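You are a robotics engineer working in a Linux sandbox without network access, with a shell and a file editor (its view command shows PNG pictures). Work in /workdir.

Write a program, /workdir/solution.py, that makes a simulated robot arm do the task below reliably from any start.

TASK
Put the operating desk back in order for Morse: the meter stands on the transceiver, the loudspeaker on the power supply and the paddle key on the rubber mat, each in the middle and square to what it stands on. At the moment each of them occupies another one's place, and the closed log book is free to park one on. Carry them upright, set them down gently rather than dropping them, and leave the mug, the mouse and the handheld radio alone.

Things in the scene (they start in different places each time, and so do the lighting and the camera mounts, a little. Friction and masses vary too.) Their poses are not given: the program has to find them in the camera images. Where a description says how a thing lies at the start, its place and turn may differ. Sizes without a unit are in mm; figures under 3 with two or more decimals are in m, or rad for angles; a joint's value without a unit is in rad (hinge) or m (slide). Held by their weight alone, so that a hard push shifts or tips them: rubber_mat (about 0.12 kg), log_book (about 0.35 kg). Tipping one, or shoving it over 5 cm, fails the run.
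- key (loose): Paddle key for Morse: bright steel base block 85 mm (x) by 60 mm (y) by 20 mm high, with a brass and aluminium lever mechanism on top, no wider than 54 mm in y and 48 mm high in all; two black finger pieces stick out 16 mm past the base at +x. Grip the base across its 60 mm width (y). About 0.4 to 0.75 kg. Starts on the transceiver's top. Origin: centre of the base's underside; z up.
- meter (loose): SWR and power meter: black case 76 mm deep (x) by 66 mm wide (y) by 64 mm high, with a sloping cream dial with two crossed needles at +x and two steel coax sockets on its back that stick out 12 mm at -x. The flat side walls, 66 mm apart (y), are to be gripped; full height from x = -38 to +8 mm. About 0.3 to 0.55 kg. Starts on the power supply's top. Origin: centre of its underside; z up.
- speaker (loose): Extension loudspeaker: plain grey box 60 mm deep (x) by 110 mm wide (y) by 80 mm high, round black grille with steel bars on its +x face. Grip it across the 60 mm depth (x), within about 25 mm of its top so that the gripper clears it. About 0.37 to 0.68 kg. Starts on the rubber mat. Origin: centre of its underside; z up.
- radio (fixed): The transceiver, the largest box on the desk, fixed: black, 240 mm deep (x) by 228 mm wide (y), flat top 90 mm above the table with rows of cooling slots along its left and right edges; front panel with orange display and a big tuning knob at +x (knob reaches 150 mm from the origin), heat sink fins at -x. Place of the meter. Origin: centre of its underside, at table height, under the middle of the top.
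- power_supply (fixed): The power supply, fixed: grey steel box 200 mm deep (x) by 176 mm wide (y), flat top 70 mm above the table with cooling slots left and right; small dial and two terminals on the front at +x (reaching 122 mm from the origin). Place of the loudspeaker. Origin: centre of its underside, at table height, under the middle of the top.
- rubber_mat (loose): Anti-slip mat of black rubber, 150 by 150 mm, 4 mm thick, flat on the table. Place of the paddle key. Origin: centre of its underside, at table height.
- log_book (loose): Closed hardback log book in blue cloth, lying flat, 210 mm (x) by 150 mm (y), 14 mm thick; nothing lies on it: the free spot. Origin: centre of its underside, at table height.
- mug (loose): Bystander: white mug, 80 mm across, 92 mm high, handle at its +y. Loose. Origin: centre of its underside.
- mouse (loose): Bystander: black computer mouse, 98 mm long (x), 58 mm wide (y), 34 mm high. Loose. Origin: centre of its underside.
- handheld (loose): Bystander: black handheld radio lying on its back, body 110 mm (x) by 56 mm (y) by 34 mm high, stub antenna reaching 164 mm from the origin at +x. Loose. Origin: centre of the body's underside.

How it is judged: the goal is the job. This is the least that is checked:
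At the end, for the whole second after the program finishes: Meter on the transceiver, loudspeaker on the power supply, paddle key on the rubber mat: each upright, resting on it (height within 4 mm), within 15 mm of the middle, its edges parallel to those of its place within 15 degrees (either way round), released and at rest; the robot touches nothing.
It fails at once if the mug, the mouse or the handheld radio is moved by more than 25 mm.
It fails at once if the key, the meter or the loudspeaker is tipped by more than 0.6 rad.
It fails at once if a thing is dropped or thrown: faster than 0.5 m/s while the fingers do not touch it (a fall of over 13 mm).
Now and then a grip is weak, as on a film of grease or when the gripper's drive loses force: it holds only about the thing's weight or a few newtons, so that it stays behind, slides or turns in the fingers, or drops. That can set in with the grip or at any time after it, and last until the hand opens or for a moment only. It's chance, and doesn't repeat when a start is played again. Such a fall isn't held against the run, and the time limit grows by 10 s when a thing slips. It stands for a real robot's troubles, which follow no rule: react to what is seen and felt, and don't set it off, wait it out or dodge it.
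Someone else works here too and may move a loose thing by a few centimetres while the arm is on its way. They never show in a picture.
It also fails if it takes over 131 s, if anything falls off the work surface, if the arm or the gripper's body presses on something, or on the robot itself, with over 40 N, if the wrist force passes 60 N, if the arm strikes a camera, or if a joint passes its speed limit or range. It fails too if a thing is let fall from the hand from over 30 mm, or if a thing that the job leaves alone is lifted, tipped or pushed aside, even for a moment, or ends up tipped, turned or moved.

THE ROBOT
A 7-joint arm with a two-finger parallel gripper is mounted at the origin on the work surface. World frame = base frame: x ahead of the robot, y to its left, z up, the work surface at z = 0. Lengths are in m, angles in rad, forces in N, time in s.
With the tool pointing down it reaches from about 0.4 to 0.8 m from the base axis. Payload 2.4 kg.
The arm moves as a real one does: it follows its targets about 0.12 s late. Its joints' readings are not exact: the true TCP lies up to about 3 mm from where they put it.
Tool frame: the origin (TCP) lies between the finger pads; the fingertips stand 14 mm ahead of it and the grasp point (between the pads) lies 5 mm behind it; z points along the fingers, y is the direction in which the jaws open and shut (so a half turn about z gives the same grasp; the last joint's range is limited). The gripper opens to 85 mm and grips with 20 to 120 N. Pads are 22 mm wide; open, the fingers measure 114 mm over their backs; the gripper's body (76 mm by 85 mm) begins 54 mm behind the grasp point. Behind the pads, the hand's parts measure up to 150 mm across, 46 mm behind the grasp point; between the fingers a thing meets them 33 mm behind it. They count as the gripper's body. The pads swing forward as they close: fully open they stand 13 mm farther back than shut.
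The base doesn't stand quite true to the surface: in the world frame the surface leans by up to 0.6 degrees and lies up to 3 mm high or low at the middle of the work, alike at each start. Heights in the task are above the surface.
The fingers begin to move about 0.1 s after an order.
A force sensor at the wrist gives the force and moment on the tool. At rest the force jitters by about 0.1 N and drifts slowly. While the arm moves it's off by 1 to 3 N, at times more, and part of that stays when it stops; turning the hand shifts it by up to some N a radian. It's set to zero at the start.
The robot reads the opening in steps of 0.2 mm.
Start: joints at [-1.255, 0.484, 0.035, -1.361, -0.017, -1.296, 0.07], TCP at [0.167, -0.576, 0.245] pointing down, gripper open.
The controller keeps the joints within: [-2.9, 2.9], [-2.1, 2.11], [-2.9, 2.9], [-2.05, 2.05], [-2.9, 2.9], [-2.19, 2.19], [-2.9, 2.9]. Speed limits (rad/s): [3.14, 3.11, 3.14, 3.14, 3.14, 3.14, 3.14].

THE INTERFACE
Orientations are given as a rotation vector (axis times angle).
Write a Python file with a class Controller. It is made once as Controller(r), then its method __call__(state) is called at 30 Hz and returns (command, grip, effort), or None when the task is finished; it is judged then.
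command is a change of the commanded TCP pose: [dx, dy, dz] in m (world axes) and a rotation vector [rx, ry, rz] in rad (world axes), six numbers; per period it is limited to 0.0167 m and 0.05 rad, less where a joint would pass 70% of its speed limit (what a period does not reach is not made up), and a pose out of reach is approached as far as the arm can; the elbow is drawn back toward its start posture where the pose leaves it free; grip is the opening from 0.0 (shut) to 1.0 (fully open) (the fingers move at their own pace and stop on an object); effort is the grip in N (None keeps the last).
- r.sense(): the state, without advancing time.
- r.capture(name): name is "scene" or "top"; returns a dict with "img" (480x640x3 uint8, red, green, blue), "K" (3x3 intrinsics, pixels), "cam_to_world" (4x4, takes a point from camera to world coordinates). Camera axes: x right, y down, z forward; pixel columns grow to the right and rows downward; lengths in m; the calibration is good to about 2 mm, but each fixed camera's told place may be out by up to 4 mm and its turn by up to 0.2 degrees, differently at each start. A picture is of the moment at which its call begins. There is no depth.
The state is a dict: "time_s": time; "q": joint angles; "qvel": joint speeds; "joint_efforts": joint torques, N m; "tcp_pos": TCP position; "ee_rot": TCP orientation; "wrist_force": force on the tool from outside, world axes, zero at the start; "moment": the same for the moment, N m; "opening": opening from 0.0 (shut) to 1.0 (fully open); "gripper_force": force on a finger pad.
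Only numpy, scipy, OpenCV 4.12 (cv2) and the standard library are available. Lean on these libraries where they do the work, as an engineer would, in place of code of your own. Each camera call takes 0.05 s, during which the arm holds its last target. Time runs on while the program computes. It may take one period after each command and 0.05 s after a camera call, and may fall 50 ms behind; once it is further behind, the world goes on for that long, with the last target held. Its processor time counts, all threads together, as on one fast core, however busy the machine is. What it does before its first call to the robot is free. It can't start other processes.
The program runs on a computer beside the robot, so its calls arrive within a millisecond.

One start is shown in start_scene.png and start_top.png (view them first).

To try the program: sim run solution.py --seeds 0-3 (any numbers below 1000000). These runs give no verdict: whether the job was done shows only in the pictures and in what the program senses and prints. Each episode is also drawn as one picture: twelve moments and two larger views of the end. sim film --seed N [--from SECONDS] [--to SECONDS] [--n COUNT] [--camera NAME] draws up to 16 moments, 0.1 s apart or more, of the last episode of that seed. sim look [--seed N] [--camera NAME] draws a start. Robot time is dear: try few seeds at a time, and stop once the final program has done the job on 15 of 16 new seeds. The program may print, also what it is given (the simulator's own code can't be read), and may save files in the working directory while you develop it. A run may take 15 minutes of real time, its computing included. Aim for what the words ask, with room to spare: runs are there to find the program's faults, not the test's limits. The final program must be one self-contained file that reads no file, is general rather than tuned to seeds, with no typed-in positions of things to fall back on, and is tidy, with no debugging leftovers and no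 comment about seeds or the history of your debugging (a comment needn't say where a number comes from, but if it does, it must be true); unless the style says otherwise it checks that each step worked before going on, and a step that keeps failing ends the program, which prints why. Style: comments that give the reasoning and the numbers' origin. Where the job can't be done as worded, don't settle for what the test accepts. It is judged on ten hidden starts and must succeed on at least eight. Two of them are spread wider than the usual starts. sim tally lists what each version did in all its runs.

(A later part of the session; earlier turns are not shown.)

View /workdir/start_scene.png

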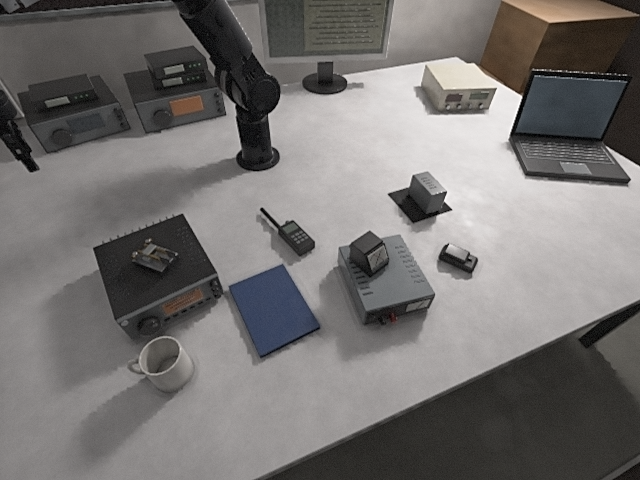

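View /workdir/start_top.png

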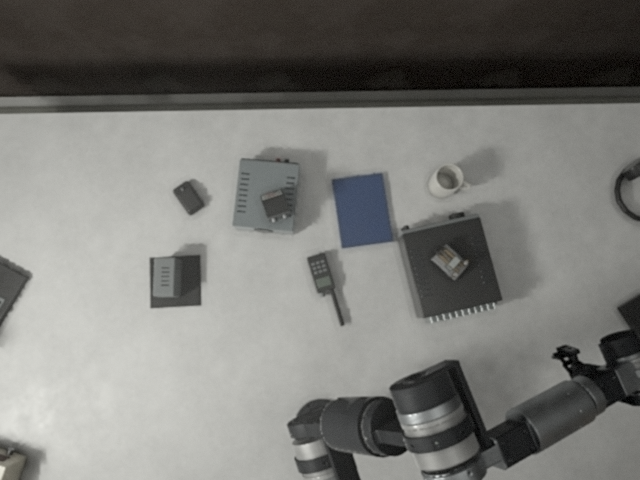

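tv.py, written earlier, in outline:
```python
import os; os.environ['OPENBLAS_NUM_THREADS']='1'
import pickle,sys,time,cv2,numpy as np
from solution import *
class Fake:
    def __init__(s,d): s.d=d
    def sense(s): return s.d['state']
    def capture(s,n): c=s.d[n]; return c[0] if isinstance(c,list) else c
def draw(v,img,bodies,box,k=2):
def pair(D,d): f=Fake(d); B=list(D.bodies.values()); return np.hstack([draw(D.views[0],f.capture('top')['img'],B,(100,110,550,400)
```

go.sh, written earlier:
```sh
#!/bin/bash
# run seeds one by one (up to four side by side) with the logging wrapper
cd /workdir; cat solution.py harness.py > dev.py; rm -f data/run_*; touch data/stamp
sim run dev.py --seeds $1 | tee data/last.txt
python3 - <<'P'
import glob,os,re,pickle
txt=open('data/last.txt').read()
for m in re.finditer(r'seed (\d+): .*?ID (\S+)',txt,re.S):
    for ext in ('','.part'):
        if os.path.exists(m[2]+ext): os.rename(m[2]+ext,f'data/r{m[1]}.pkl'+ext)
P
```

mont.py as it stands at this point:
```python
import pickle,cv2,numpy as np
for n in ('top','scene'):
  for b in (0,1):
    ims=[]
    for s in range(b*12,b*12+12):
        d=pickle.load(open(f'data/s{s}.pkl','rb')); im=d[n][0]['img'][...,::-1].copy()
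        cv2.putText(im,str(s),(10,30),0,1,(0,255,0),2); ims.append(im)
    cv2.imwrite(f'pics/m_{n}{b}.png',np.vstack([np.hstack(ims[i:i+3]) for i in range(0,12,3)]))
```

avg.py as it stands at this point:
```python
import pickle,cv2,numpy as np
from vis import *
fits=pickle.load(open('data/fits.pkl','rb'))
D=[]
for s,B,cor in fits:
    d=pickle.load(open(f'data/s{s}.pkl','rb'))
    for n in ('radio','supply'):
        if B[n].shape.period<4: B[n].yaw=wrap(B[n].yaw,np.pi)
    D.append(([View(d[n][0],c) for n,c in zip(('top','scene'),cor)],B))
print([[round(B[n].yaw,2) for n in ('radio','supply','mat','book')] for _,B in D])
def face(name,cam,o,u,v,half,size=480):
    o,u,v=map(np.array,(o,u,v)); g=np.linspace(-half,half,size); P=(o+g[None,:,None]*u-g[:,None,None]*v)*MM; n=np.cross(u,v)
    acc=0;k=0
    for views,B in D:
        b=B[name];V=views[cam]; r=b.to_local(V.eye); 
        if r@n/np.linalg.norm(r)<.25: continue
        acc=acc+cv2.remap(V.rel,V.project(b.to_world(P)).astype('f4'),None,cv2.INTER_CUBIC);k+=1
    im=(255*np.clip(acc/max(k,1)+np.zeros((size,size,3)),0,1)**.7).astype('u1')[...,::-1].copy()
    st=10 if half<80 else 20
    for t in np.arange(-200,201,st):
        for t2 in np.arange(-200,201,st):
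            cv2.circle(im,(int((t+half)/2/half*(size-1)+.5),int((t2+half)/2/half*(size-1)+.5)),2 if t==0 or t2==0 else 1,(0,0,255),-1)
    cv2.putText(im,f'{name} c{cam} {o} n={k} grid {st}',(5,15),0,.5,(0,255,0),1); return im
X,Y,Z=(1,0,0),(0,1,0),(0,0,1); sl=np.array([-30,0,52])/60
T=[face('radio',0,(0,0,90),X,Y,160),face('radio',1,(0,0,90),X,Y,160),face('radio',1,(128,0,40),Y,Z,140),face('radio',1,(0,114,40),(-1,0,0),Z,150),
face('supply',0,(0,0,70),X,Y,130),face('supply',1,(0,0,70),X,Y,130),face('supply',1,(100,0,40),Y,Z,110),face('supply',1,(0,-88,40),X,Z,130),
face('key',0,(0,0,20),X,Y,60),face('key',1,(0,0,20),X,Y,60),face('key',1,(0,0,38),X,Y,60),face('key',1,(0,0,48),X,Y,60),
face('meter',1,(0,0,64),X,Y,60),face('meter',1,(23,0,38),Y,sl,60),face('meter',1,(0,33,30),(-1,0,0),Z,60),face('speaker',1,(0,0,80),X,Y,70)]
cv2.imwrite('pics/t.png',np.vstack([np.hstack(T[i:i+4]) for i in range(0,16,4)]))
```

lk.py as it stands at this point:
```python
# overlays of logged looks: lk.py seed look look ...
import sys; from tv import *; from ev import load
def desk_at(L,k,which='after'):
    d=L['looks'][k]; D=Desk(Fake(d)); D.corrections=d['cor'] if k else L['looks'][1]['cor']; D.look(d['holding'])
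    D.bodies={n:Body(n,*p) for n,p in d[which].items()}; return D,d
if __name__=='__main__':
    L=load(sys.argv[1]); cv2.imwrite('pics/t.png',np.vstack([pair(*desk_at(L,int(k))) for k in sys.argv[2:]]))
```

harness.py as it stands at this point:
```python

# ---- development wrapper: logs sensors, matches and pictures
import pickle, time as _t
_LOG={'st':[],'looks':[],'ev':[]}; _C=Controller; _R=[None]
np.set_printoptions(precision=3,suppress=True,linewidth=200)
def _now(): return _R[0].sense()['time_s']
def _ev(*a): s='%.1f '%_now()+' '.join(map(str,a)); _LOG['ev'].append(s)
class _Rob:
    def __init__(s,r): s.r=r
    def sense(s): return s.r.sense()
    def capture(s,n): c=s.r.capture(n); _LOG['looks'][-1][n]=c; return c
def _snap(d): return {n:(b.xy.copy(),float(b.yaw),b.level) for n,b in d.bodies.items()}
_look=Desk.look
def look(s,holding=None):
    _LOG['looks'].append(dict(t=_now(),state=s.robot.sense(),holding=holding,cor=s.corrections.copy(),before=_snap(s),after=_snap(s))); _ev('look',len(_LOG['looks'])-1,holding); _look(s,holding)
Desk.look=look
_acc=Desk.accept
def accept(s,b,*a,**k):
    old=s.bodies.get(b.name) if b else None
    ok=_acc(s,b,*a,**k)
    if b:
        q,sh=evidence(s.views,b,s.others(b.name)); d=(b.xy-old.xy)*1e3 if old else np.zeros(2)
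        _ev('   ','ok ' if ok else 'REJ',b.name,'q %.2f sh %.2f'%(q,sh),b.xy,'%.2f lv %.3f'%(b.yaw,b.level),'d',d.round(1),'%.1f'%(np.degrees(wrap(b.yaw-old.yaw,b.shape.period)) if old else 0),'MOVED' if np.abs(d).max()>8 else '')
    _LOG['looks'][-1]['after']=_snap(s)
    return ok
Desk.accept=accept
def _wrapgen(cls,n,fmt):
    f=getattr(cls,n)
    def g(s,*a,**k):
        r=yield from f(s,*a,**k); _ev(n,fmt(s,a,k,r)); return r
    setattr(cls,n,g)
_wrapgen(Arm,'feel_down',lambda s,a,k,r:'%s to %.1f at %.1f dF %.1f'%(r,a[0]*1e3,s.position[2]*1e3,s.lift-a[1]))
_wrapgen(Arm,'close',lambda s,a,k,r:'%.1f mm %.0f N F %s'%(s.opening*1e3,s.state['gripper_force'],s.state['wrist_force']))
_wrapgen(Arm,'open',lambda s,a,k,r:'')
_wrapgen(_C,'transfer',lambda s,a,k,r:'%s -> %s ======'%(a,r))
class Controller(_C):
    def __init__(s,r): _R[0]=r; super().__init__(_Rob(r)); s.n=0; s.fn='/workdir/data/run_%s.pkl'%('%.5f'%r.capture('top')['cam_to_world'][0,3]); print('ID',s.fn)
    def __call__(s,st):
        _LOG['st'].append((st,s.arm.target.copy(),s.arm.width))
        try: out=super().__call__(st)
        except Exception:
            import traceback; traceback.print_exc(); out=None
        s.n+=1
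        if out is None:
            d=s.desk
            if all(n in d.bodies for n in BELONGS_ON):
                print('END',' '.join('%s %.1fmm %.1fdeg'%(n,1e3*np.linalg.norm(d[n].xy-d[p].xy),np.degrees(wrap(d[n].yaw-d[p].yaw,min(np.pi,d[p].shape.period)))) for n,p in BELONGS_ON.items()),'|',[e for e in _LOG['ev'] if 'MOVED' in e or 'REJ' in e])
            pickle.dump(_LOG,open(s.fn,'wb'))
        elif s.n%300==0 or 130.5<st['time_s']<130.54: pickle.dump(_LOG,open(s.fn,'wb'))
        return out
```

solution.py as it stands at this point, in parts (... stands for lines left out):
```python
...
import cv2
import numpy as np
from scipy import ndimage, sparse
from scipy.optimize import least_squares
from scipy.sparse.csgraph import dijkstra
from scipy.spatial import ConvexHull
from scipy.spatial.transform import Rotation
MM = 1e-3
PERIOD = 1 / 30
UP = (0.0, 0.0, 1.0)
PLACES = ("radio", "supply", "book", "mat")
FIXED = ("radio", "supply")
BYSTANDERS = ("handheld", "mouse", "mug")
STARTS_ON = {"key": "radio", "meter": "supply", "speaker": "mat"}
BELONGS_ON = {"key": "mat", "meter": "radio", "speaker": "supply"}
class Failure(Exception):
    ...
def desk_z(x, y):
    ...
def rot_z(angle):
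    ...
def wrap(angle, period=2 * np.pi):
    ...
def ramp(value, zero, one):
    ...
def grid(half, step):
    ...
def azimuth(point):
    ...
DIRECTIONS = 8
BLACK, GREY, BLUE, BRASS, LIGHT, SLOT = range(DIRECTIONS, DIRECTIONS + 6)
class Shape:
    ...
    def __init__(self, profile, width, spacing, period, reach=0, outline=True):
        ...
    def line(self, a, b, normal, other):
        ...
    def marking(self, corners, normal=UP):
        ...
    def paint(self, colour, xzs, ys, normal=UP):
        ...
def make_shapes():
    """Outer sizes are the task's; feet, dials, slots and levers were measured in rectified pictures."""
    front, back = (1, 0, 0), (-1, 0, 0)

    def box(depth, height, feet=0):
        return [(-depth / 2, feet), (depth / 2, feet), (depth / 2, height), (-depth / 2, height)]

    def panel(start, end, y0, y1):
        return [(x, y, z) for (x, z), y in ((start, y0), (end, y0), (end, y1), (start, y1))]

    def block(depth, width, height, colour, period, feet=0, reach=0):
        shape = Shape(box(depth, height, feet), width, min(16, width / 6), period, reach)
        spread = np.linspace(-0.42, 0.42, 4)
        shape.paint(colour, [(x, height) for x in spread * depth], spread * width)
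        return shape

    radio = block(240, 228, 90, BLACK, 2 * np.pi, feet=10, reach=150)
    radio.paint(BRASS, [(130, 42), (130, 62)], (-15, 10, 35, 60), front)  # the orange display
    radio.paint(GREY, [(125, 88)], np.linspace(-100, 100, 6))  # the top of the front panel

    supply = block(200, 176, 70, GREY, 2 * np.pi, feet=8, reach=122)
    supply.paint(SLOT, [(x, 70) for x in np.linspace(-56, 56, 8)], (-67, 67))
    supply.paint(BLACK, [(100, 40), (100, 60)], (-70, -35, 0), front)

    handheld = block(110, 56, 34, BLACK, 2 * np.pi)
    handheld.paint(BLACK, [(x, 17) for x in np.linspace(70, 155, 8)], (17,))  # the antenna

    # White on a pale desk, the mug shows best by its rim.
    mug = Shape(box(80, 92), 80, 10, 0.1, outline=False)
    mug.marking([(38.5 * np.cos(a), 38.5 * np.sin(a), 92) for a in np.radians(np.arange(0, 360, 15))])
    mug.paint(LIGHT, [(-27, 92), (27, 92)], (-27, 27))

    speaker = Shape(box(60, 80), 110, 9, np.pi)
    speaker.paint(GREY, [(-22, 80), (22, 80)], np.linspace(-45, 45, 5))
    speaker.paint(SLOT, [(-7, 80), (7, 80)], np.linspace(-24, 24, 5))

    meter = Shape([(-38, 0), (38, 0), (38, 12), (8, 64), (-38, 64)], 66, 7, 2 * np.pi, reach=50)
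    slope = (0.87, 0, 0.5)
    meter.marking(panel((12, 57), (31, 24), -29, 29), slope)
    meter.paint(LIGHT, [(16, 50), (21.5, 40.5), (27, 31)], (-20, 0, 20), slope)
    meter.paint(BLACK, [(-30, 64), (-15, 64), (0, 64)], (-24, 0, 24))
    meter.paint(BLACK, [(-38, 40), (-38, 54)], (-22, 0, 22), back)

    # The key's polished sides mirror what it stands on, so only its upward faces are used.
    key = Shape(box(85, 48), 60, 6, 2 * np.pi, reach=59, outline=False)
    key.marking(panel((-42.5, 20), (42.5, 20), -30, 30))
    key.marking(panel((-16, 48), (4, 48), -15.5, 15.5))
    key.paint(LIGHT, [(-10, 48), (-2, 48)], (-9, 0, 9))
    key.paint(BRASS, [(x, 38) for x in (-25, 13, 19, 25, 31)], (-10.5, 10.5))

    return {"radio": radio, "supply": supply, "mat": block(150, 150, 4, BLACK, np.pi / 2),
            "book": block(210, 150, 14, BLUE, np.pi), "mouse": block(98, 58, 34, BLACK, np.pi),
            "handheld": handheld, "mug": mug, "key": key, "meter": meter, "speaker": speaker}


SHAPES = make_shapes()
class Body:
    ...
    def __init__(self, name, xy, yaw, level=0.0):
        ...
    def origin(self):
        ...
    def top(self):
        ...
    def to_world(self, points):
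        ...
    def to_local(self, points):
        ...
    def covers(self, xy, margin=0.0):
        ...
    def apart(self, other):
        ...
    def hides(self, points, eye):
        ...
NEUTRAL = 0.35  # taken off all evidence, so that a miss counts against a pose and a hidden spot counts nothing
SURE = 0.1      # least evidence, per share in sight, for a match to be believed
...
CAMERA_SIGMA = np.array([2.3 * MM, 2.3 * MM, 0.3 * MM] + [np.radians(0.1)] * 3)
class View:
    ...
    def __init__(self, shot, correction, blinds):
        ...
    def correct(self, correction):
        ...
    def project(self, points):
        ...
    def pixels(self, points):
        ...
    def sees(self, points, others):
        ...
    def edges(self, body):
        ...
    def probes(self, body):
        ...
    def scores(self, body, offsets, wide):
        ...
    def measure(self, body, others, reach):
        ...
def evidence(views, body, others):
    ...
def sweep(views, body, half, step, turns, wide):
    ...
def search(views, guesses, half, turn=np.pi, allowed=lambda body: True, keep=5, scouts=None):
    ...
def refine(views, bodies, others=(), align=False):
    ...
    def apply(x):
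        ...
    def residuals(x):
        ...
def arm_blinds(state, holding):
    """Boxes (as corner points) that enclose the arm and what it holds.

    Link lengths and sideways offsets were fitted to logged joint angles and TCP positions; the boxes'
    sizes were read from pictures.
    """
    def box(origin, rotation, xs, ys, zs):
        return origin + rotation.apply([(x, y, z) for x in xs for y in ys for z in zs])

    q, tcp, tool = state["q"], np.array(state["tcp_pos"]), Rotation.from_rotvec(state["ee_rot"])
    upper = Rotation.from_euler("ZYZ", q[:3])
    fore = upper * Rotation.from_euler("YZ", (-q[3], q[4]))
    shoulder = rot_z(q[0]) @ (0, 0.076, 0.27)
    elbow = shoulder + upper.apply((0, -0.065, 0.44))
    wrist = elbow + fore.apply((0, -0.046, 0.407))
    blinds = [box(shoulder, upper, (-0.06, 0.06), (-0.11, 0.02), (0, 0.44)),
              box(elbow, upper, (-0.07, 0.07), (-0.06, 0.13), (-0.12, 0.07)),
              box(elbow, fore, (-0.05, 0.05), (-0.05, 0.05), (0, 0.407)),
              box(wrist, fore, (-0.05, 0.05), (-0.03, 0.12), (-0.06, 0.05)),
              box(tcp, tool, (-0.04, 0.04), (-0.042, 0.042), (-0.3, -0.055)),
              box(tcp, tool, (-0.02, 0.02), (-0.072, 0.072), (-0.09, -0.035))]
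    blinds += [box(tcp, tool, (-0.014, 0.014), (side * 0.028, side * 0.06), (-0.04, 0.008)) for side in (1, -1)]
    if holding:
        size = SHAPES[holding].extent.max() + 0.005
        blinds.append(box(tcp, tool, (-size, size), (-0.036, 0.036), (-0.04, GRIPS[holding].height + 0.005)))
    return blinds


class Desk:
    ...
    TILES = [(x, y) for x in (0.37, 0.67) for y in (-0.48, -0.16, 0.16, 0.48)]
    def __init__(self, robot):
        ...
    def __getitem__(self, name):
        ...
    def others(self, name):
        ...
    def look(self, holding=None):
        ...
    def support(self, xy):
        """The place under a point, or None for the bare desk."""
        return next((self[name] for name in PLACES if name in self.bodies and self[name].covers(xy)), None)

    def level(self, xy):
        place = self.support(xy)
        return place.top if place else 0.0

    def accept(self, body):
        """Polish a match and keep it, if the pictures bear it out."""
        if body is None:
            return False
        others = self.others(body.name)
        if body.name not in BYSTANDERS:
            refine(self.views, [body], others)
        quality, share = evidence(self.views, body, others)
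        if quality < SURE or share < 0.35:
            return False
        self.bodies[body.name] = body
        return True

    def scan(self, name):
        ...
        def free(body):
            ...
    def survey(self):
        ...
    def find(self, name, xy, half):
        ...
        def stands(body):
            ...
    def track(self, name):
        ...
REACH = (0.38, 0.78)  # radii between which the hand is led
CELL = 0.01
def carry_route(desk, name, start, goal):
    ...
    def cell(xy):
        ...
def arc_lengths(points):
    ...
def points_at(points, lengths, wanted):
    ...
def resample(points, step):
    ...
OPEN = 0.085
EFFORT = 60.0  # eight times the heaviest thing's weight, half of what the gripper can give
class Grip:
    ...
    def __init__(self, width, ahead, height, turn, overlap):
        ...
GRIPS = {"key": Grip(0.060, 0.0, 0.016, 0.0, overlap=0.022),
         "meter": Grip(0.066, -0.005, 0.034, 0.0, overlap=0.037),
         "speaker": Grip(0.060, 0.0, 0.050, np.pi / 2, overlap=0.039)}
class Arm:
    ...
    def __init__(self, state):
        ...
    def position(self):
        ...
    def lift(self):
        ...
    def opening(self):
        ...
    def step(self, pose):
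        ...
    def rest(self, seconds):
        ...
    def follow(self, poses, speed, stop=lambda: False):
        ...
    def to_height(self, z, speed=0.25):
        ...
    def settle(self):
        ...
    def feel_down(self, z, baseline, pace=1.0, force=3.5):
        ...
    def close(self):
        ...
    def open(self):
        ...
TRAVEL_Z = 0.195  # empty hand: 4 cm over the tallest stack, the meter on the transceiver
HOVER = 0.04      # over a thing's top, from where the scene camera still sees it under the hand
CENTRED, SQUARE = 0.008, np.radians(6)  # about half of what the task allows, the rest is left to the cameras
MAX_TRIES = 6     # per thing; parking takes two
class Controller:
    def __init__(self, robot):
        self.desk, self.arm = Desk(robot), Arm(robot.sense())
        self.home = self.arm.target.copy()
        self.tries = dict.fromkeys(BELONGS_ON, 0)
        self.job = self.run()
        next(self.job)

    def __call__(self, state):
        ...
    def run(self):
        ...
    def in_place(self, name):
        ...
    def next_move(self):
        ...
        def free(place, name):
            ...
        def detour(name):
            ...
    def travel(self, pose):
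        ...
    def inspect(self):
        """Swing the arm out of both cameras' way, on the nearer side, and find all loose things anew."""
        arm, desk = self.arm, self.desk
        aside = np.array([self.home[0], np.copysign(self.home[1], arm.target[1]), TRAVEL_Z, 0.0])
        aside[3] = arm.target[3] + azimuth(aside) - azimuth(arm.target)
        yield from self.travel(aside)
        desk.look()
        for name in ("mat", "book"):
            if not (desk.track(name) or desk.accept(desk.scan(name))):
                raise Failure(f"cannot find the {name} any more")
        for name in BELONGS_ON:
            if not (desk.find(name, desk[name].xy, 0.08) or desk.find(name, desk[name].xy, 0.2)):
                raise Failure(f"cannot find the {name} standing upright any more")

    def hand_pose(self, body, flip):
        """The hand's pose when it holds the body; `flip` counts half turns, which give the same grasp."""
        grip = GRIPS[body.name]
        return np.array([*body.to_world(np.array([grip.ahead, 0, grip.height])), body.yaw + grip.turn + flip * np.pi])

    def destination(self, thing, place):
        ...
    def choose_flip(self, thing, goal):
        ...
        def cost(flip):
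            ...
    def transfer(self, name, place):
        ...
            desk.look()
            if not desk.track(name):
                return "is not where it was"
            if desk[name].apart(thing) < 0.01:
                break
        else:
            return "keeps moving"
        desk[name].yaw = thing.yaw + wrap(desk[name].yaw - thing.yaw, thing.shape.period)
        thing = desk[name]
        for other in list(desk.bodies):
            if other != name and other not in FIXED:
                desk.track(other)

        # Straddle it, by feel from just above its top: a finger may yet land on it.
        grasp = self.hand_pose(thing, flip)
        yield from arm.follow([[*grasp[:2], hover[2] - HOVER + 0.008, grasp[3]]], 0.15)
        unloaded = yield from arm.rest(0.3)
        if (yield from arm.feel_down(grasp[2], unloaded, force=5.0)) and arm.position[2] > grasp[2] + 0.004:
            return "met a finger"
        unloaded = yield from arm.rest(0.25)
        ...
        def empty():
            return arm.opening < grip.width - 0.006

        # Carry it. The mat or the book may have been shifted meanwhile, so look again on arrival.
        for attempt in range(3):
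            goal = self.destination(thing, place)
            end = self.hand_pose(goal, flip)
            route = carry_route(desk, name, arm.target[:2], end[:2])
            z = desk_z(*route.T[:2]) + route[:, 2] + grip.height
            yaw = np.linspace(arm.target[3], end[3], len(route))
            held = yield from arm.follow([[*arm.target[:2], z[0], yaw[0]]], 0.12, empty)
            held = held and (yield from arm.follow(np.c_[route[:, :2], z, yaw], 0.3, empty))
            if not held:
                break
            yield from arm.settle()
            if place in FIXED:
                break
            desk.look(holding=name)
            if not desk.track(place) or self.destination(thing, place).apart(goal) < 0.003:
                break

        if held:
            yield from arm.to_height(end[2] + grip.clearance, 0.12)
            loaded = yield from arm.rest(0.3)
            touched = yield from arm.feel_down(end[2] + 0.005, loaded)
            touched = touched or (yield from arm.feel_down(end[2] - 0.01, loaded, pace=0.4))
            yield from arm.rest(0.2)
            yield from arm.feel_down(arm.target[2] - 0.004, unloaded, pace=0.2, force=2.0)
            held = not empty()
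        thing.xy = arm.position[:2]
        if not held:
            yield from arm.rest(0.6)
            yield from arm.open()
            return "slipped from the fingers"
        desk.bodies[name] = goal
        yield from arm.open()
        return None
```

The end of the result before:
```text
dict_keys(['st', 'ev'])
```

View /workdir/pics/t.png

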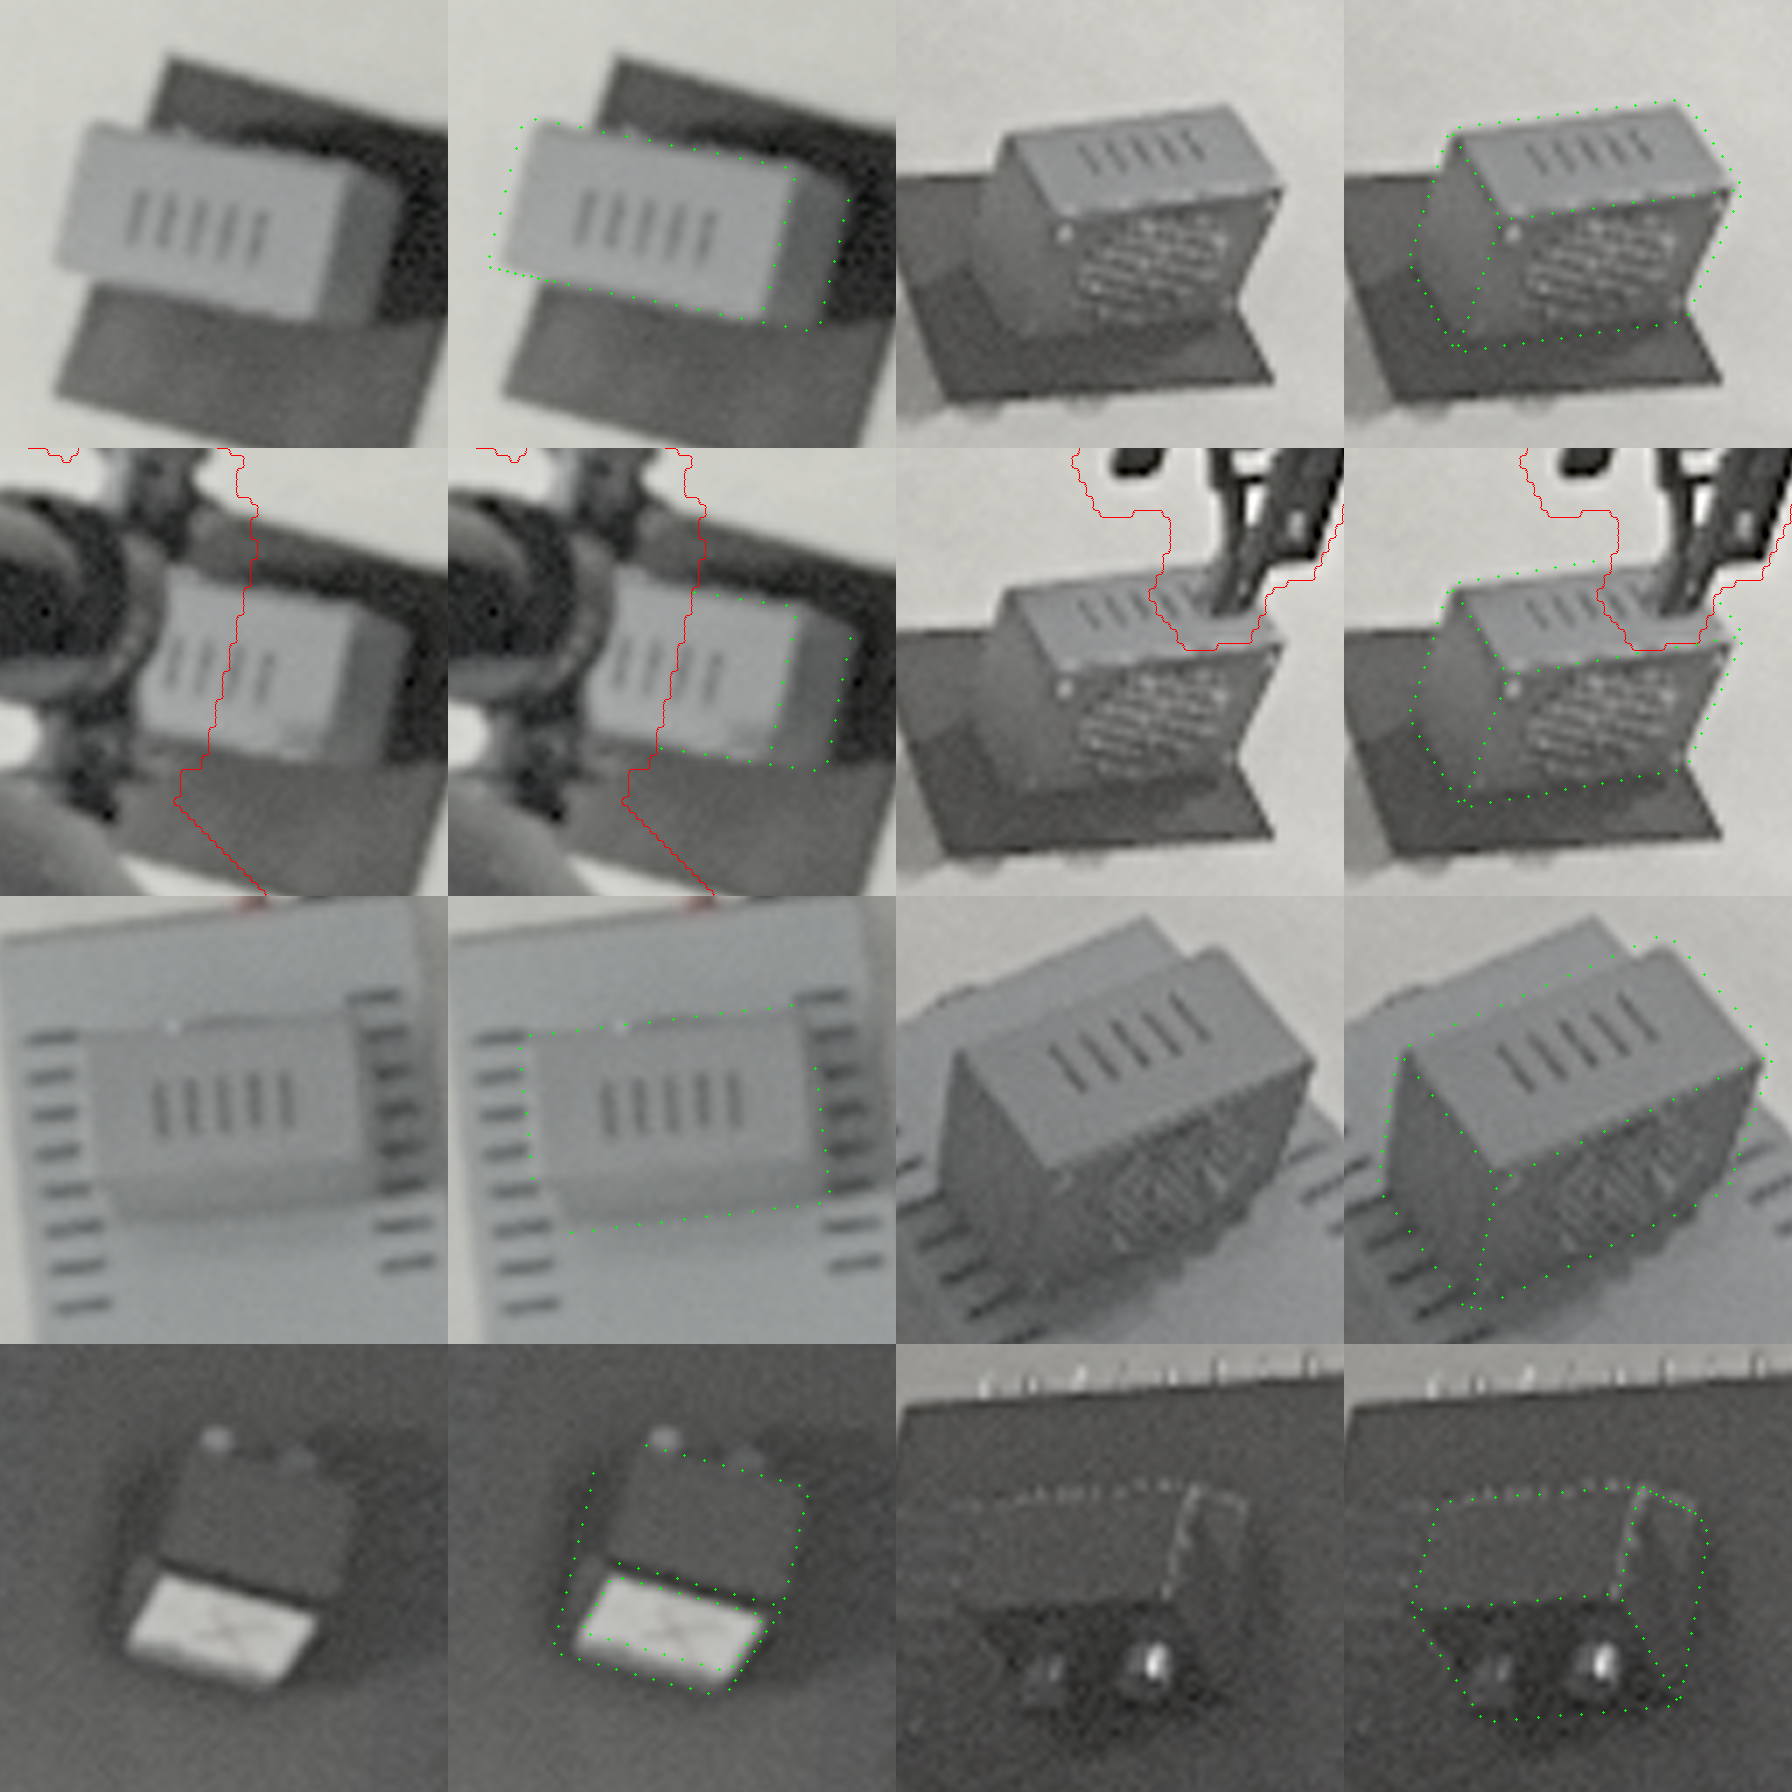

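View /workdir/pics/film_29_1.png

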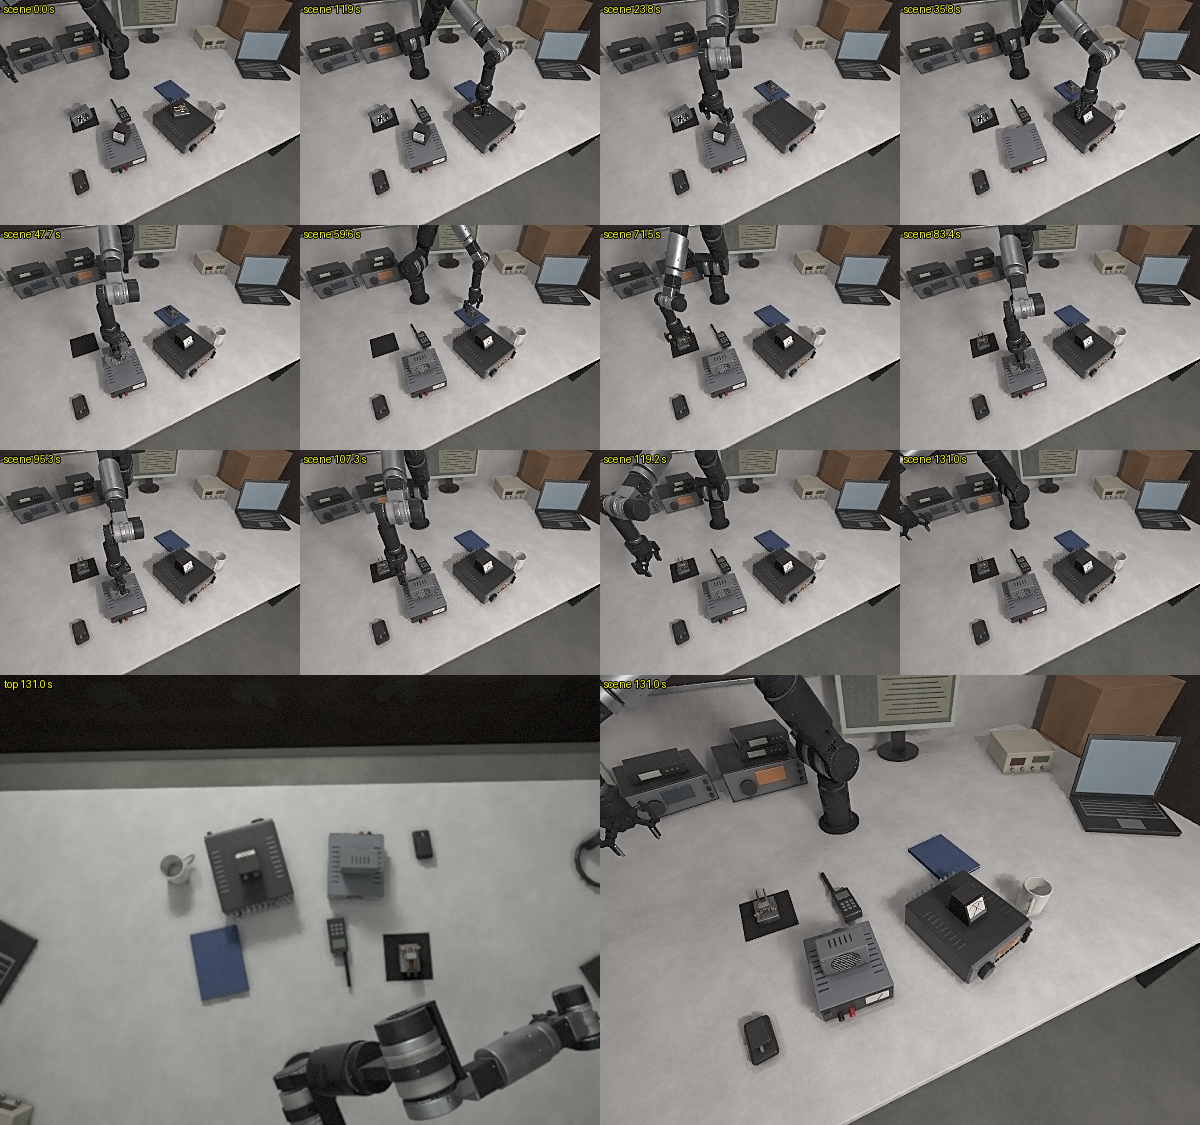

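```bash
cd /workdir; cat > dims.py <<'E'
from tv import *
from multiprocessing import Pool
np.set_printoptions(precision=1,suppress=True,linewidth=200)
def sv(s):
    d=pickle.load(open(f'data/s{s}.pkl','rb')); D=Desk(Fake(d)); D.survey(); return {n:(b.xy,b.yaw,b.level) for n,b in D.bodies.items()},D.corrections
if __name__=='__main__':
    if not os.path.exists('data/sv.pkl'): pickle.dump(Pool(4).map(sv,range(24)),open('data/sv.pkl','wb'))
    Ds=[]
    for s,(B,c) in enumerate(pickle.load(open('data/sv.pkl','rb'))):
        D=Desk(Fake(pickle.load(open(f'data/s{s}.pkl','rb')))); D.corrections=c; D.look(); D.bodies={n:Body(n,*p) for n,p in B.items()}; Ds.append(D)
    for n in ('speaker','meter','supply','radio','book','mat','key'):
        sh=SHAPES[n]; e0=sh.edges.copy(); H=sh.height
        def warp(p,a):
            t=p[:,2:]/H; return p+np.c_[p[:,:2]/sh.half*(t*a[0:2]+(1-t)*a[2:4]),t*a[4]+(1-t)*a[5]]*MM
        tot=np.zeros(6)
        for it in range(6):
            M=[[(v,v.measure(D[n],D.others(n),2.5 if it<3 else 1.5)) for v in D.views] for D in Ds]
            def res(x):
                r=[.3*x[:6]]
                for i,D in enumerate(Ds):
                    b=Body(n,D[n].xy+x[6+3*i:8+3*i]*MM,D[n].yaw+x[8+3*i]*.02,D[n].level)
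                    r+=[w*((v.project(b.to_world(warp(p,x[:6])))*nn).sum(1)-at) for v,(p,nn,at,w) in M[i]]
                return np.concatenate(r)
            x=least_squares(res,np.zeros(78),loss='soft_l1',f_scale=.5,max_nfev=5).x
            for i,D in enumerate(Ds): D[n].xy=D[n].xy+x[6+3*i:8+3*i]*MM; D[n].yaw+=x[8+3*i]*.02
            sh.edges[:,0]=warp(sh.edges[:,0],x[:6]); tot+=x[:6]
        print(n,'d half top x,y | bottom x,y | z top, bottom',tot,'rms',np.std(res(x)))
    def face(name,cam,o,u,v,half,size=480):
        o,u,v=map(np.array,(o,u,v)); g=np.linspace(-half,half,size); P=(o+g[None,:,None]*u-g[:,None,None]*v)*MM; n=np.cross(u,v); acc=0;k=0
        for D in Ds:
            b=D[name];V=D.views[cam]
            if name=='speaker' and b.to_local(V.eye)@n<0: b=Body(name,b.xy,b.yaw+np.pi,b.level)
            r=b.to_local(V.eye)
            if r@n/np.linalg.norm(r)<.25: continue
            acc=acc+cv2.remap(V.light**(1/2.2),V.project(b.to_world(P)).astype('f4'),None,cv2.INTER_CUBIC);k+=1
        im=cv2.cvtColor((255*np.clip(acc/max(k,1)+np.zeros((size,size)),0,1)).astype('u1'),cv2.COLOR_GRAY2BGR)
        for t in np.arange(-200,201,10):
            for t2 in np.arange(-200,201,10): cv2.circle(im,(int((t+half)/2/half*(size-1)+.5),int((t2+half)/2/half*(size-1)+.5)),2 if t==0 or t2==0 else 1,(0,0,255),-1)
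        cv2.putText(im,f'{name} c{cam} {o} n={k}',(5,15),0,.5,(0,255,0),1); return im
    X,Y,Z=(1,0,0),(0,1,0),(0,0,1)
    T=[face('speaker',0,(0,0,80),X,Y,70),face('speaker',1,(0,0,80),X,Y,70),face('speaker',1,(28,0,40),Y,Z,70),face('speaker',1,(0,-53,40),X,Z,70),
    face('meter',1,(-38,0,30),(0,-1,0),Z,60),face('meter',1,(0,-33,30),X,Z,60),face('meter',0,(23,0,38),Y,np.array([-30,0,52])/60,60),face('meter',0,(0,0,25),X,Y,60)]
    cv2.imwrite('pics/t.png',np.vstack([np.hstack(T[i:i+4]) for i in (0,4)]))
E
python3 dims.py
```

View /workdir/pics/t.png

```text
speaker d half top x,y | bottom x,y | z top, bottom [-1.4 -2.  -0.8 -0.6  0.3 10.3] rms 0.31447785875237866
meter d half top x,y | bottom x,y | z top, bottom [ 0.9 -1.1 -0.7 -0.4  0.6  0.9] rms 0.3865606775592183
supply d half top x,y | bottom x,y | z top, bottom [-0.4 -1.1 -0.5 -1.7  0.6 -1.2] rms 0.3383847042632233
radio d half top x,y | bottom x,y | z top, bottom [ 0.2 -0.6 -0.9  0.4 -0.5  1.1] rms 0.2716160191735699
book d half top x,y | bottom x,y | z top, bottom [0.3 1.7 1.  1.3 0.1 1.9] rms 0.24342156571448476
mat d half top x,y | bottom x,y | z top, bottom [-0.1 -0.2  0.3 -0.1  0.4  1.6] rms 0.16581248343772204
key d half top x,y | bottom x,y | z top, bottom [-4.5 -1.4  2.3  0.7 -3.1  1.6] rms 0.2813107268670267
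```

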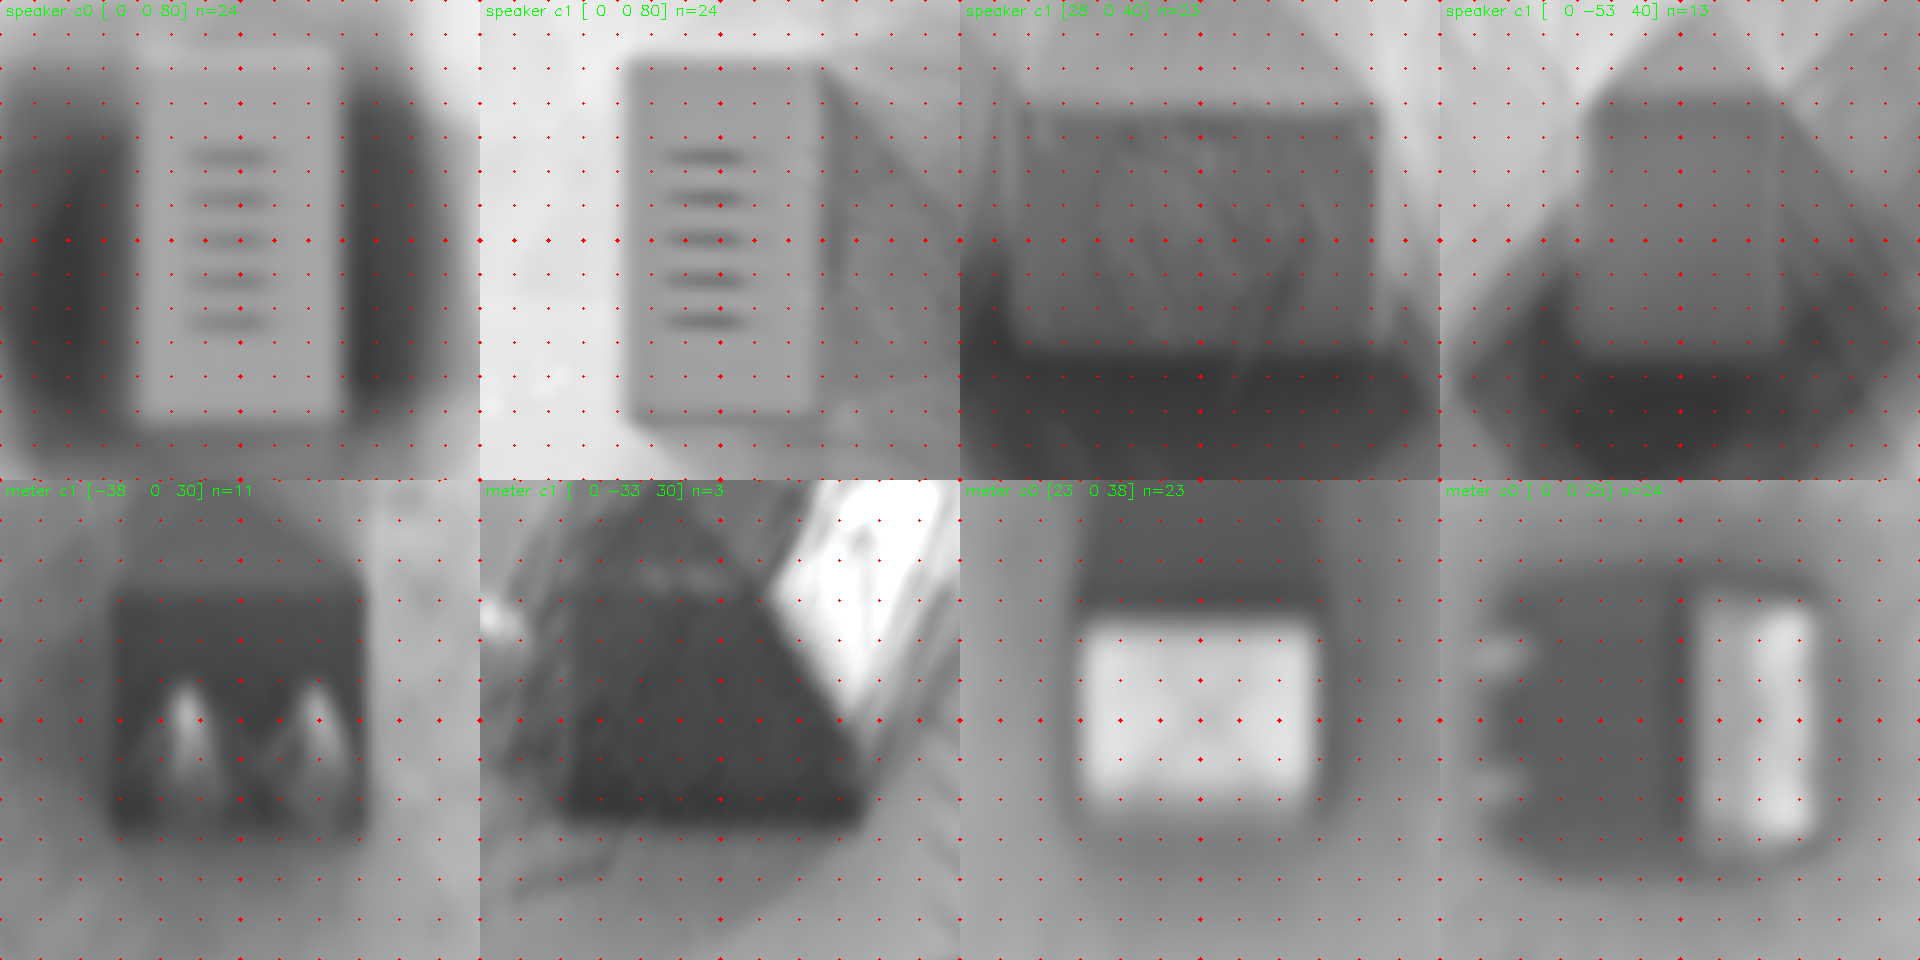

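```bash
cd /workdir; python3 - <<'E'
s=open('solution.py').read()
def rep(a,b):
    global s
    assert s.count(a)==1,a
    s=s.replace(a,b)
rep('''    speaker = Shape(box(60, 80), 110, 9, np.pi)
    speaker.paint(GREY, [(-22, 80), (22, 80)], np.linspace(-45, 45, 5))
    speaker.paint(SLOT, [(-7, 80), (7, 80)], np.linspace(-24, 24, 5))
''','''    # The loudspeaker's edges show a little inside its nominal 60 by 110 mm.
    speaker = Shape(box(57.5, 80, feet=9), 107, 9, 2 * np.pi)
    speaker.paint(GREY, [(-23, 80), (20, 80)], np.linspace(-45, 45, 5))
    speaker.paint(SLOT, [(-13, 80), (-4.5, 80), (4, 80)], np.linspace(-24, 24, 5))
''')
rep("(8, 64), (-38, 64)], 66,","(8, 64), (-38, 64)], 65,")
rep("box(elbow, upper, (-0.07, 0.07), (-0.06, 0.13), (-0.12, 0.07))","box(elbow, upper, (-0.07, 0.07), (-0.04, 0.155), (-0.12, 0.07))")
rep('''    def accept(self, body):
        """Polish a match and keep it, if the pictures bear it out."""
''','''    def accept(self, body):
        """Polish a match and keep it, if the pictures bear it out.

        Black on black is faint, but a search whose best match is just where the body was expected is no
        accident, so such a match needs less evidence.
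        """
''')
rep('''        if quality < SURE or share < 0.35:
''','''        expected = body.name in BELONGS_ON and body.name in self.bodies and body.apart(self[body.name]) < 0.008
        if quality < (0.0 if expected else SURE) or share < 0.35:
''')
rep('''        self.job = self.run()
''','''        # Offset from where the cameras see a point to where the hand finds it, and its uncertainty.
        self.offset, self.offset_variance = np.zeros(2), (3 * MM) ** 2 * np.eye(2)
        self.last_set_down = None
        self.job = self.run()
''')
rep('''        return np.array([*body.to_world(np.array([grip.ahead, 0, grip.height])), body.yaw + grip.turn + flip * np.pi])
''','''        position = body.to_world(np.array([grip.ahead, 0, grip.height])) + (*self.offset, 0)
        return np.array([*position, body.yaw + grip.turn + flip * np.pi])

    def learn_offset(self):
        """A thing just set down stood midway between the jaws, so where it is now seen along their axis
        measures the offset between cameras and hand: one Kalman update, with 1.5 mm for the cameras' scatter."""
        goal, self.last_set_down = self.last_set_down, None
        if goal is None or self.desk[goal.name] is goal:
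            return
        jaws = rot_z(goal.yaw + GRIPS[goal.name].turn)[:2, 1]
        miss = self.desk[goal.name].xy - goal.xy
        if np.linalg.norm(miss) < 0.012:  # more than the cameras can be out: it has slipped or been moved
            gain = self.offset_variance @ jaws / (jaws @ self.offset_variance @ jaws + (1.5 * MM) ** 2)
            self.offset -= gain * (miss @ jaws)
            self.offset_variance -= np.outer(gain, jaws @ self.offset_variance)
''')
rep('''                raise Failure(f"cannot find the {name} standing upright any more")
''','''                raise Failure(f"cannot find the {name} standing upright any more")
        self.learn_offset()
''')
rep('''                desk.track(other)
''','''                desk.track(other)
        self.learn_offset()
''')
rep("desk.bodies[name] = goal\n","desk.bodies[name] = self.last_set_down = goal\n")
rep('''        desk[name].yaw = thing.yaw + wrap(desk[name].yaw - thing.yaw, thing.shape.period)
''','')
open('solution.py','w').write(s)
E
sed -i "s/print('END',/print('END',(s.offset*1e3).round(1),/" harness.py; python3 tv.py | cut -c1-130 | awk '{print $1,$14,$15,$16,$17}' | tr '\n' ';'; time ./go.sh 1-8
```

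```text
0 met 0.26(0.19) spe 0.31;1 met 0.30(0.25) spe 0.39;2 met 0.30(0.20) spe 0.39;3 met 0.30(0.22) spe 0.34;4 met 0.27(0.20) spe 0.31;5 met 0.29(0.17) spe 0.38;6 met 0.18(0.12) spe 0.27;7 met 0.24(0.22) spe 0.33;8 met 0.28(0.23) spe 0.33;9 met 0.28(0.22) spe 0.39;10 met 0.20(0.17) spe 0.35;11 met 0.33(0.22) spe 0.38;12 met 0.24(0.08) spe 0.39;13 met 0.26(0.20) spe 0.38;14 met 0.24(0.18) spe 0.37;15 met 0.16(0.05) spe 0.38;16 met 0.30(0.16) spe 0.39;17 met 0.26(0.21) spe 0.32;18 met 0.26(0.15) spe 0.41;19 met 0.29(0.23) spe 0.29;20 met 0.19(0.14) spe 0.36;21 met 0.27(0.12) spe 0.37;22 met 0.20(0.22) spe 0.35;23 met 0.23(0.14) spe 0.37;seed 1: ran (77.93 s, 5.22 s of it while the program computed)
  peaks (forces smoothed over 0.04 s; joint_speed as a share of its limit): {'wrist_N': 18.07, 'joint_speed': 0.35}
  printed:
    ID /workdir/data/run_0.30861.pkl
    Done: meter, loudspeaker and key are seen centred and square on their places.
    END [ 0.  -0.3] key 4.4mm 0.1deg meter 2.1mm 3.0deg speaker 0.3mm -1.8deg | []
seed 2: ran (72.08 s, 4.86 s of it while the program computed)
  peaks (forces smoothed over 0.04 s; joint_speed as a share of its limit): {'wrist_N': 11.82, 'joint_speed': 0.43}
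  printed:
    ID /workdir/data/run_0.31828.pkl
    Done: meter, loudspeaker and key are seen centred and square on their places.
    END [3.4 0.9] key 4.3mm 0.2deg meter 1.4mm -0.8deg speaker 2.4mm -1.4deg | []
seed 3: ran (85.81 s, 5.59 s of it while the program computed)
  peaks (forces smoothed over 0.04 s; joint_speed as a share of its limit): {'wrist_N': 27.15, 'joint_speed': 0.46}
  printed:
    ID /workdir/data/run_0.33154.pkl
    The speaker slipped from the fingers; looking again.
    Done: meter, loudspeaker and key are seen centred and square on their places.
    END [1.8 3.6] key 4.5mm 0.7deg meter 2.8mm -2.6deg speaker 2.6mm -3.5deg | []
seed 4: ran (83.88 s, 5.07 s of it while the program computed)
  peaks (forces smoothed over 0.04 s; joint_speed as a share of its limit): {'wrist_N': 13.22, 'joint_speed': 0.27}
  printed:
    ID /workdir/data/run_0.30925.pkl
    Done: meter, loudspeaker and key are seen centred and square on their places.
    END [ 0.6 -6.7] key 1.1mm 1.3deg meter 3.5mm 0.5deg speaker 3.4mm 0.1deg | ['28.6     ok  speaker q 0.24 sh 2.00 [ 0.534 -0.374] -2.98 lv 0.014 d [-2.9 11.5] -0.5 MOVED']
seed 5: ran (78.42 s, 4.83 s of it while the program computed)
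  peaks (forces smoothed over 0.04 s; joint_speed as a share of its limit): {'wrist_N': 13.63, 'joint_speed': 0.45}
  printed:
    ID /workdir/data/run_0.31752.pkl
    Done: meter, loudspeaker and key are seen centred and square on their places.
    END [-0.1  5. ] key 6.4mm -0.4deg meter 6.0mm 3.6deg speaker 1.9mm -3.5deg | []
seed 6: ran (74.82 s, 4.97 s of it while the program computed)
  peaks (forces smoothed over 0.04 s; joint_speed as a share of its limit): {'wrist_N': 14.3, 'joint_speed': 0.41}
  printed:
    ID /workdir/data/run_0.34557.pkl
    Done: meter, loudspeaker and key are seen centred and square on their places.
    END [0.5 2.5] key 1.4mm -0.7deg meter 5.0mm -1.9deg speaker 2.1mm -0.6deg | []
seed 7: ran (75.14 s, 4.56 s of it while the program computed)
  peaks (forces smoothed over 0.04 s; joint_speed as a share of its limit): {'wrist_N': 15.0, 'joint_speed': 0.45}
  printed:
    ID /workdir/data/run_0.30591.pkl
    Done: meter, loudspeaker and key are seen centred and square on their places.
    END [-0.8  3.3] key 6.0mm 0.5deg meter 2.4mm -1.1deg speaker 1.9mm -0.4deg | []
seed 8: ran (72.02 s, 5.0 s of it while the program computed)
  peaks (forces smoothed over 0.04 s; joint_speed as a share of its limit): {'wrist_N': 13.22, 'joint_speed': 0.42}
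  printed:
    ID /workdir/data/run_0.33956.pkl
    Done: meter, loudspeaker and key are seen centred and square on their places.
    END [0.6 3.8] key 1.4mm -0.9deg meter 2.2mm -0.0deg speaker 2.1mm -0.7deg | []
seed 1 drawn, picture: /workdir/pics/film_37_1.png
seed 2 drawn, picture: /workdir/pics/film_37_2.png
seed 3 drawn, picture: /workdir/pics/film_37_3.png
seed 4 drawn, picture: /workdir/pics/film_37_4.png
seed 5 drawn, picture: /workdir/pics/film_37_5.png
seed 6 drawn, picture: /workdir/pics/film_37_6.png
seed 7 drawn, picture: /workdir/pics/film_37_7.png
seed 8 drawn, picture: /workdir/pics/film_37_8.png
8 run

real	2m30.409s
user	0m0.059s
sys	0m0.028s
```

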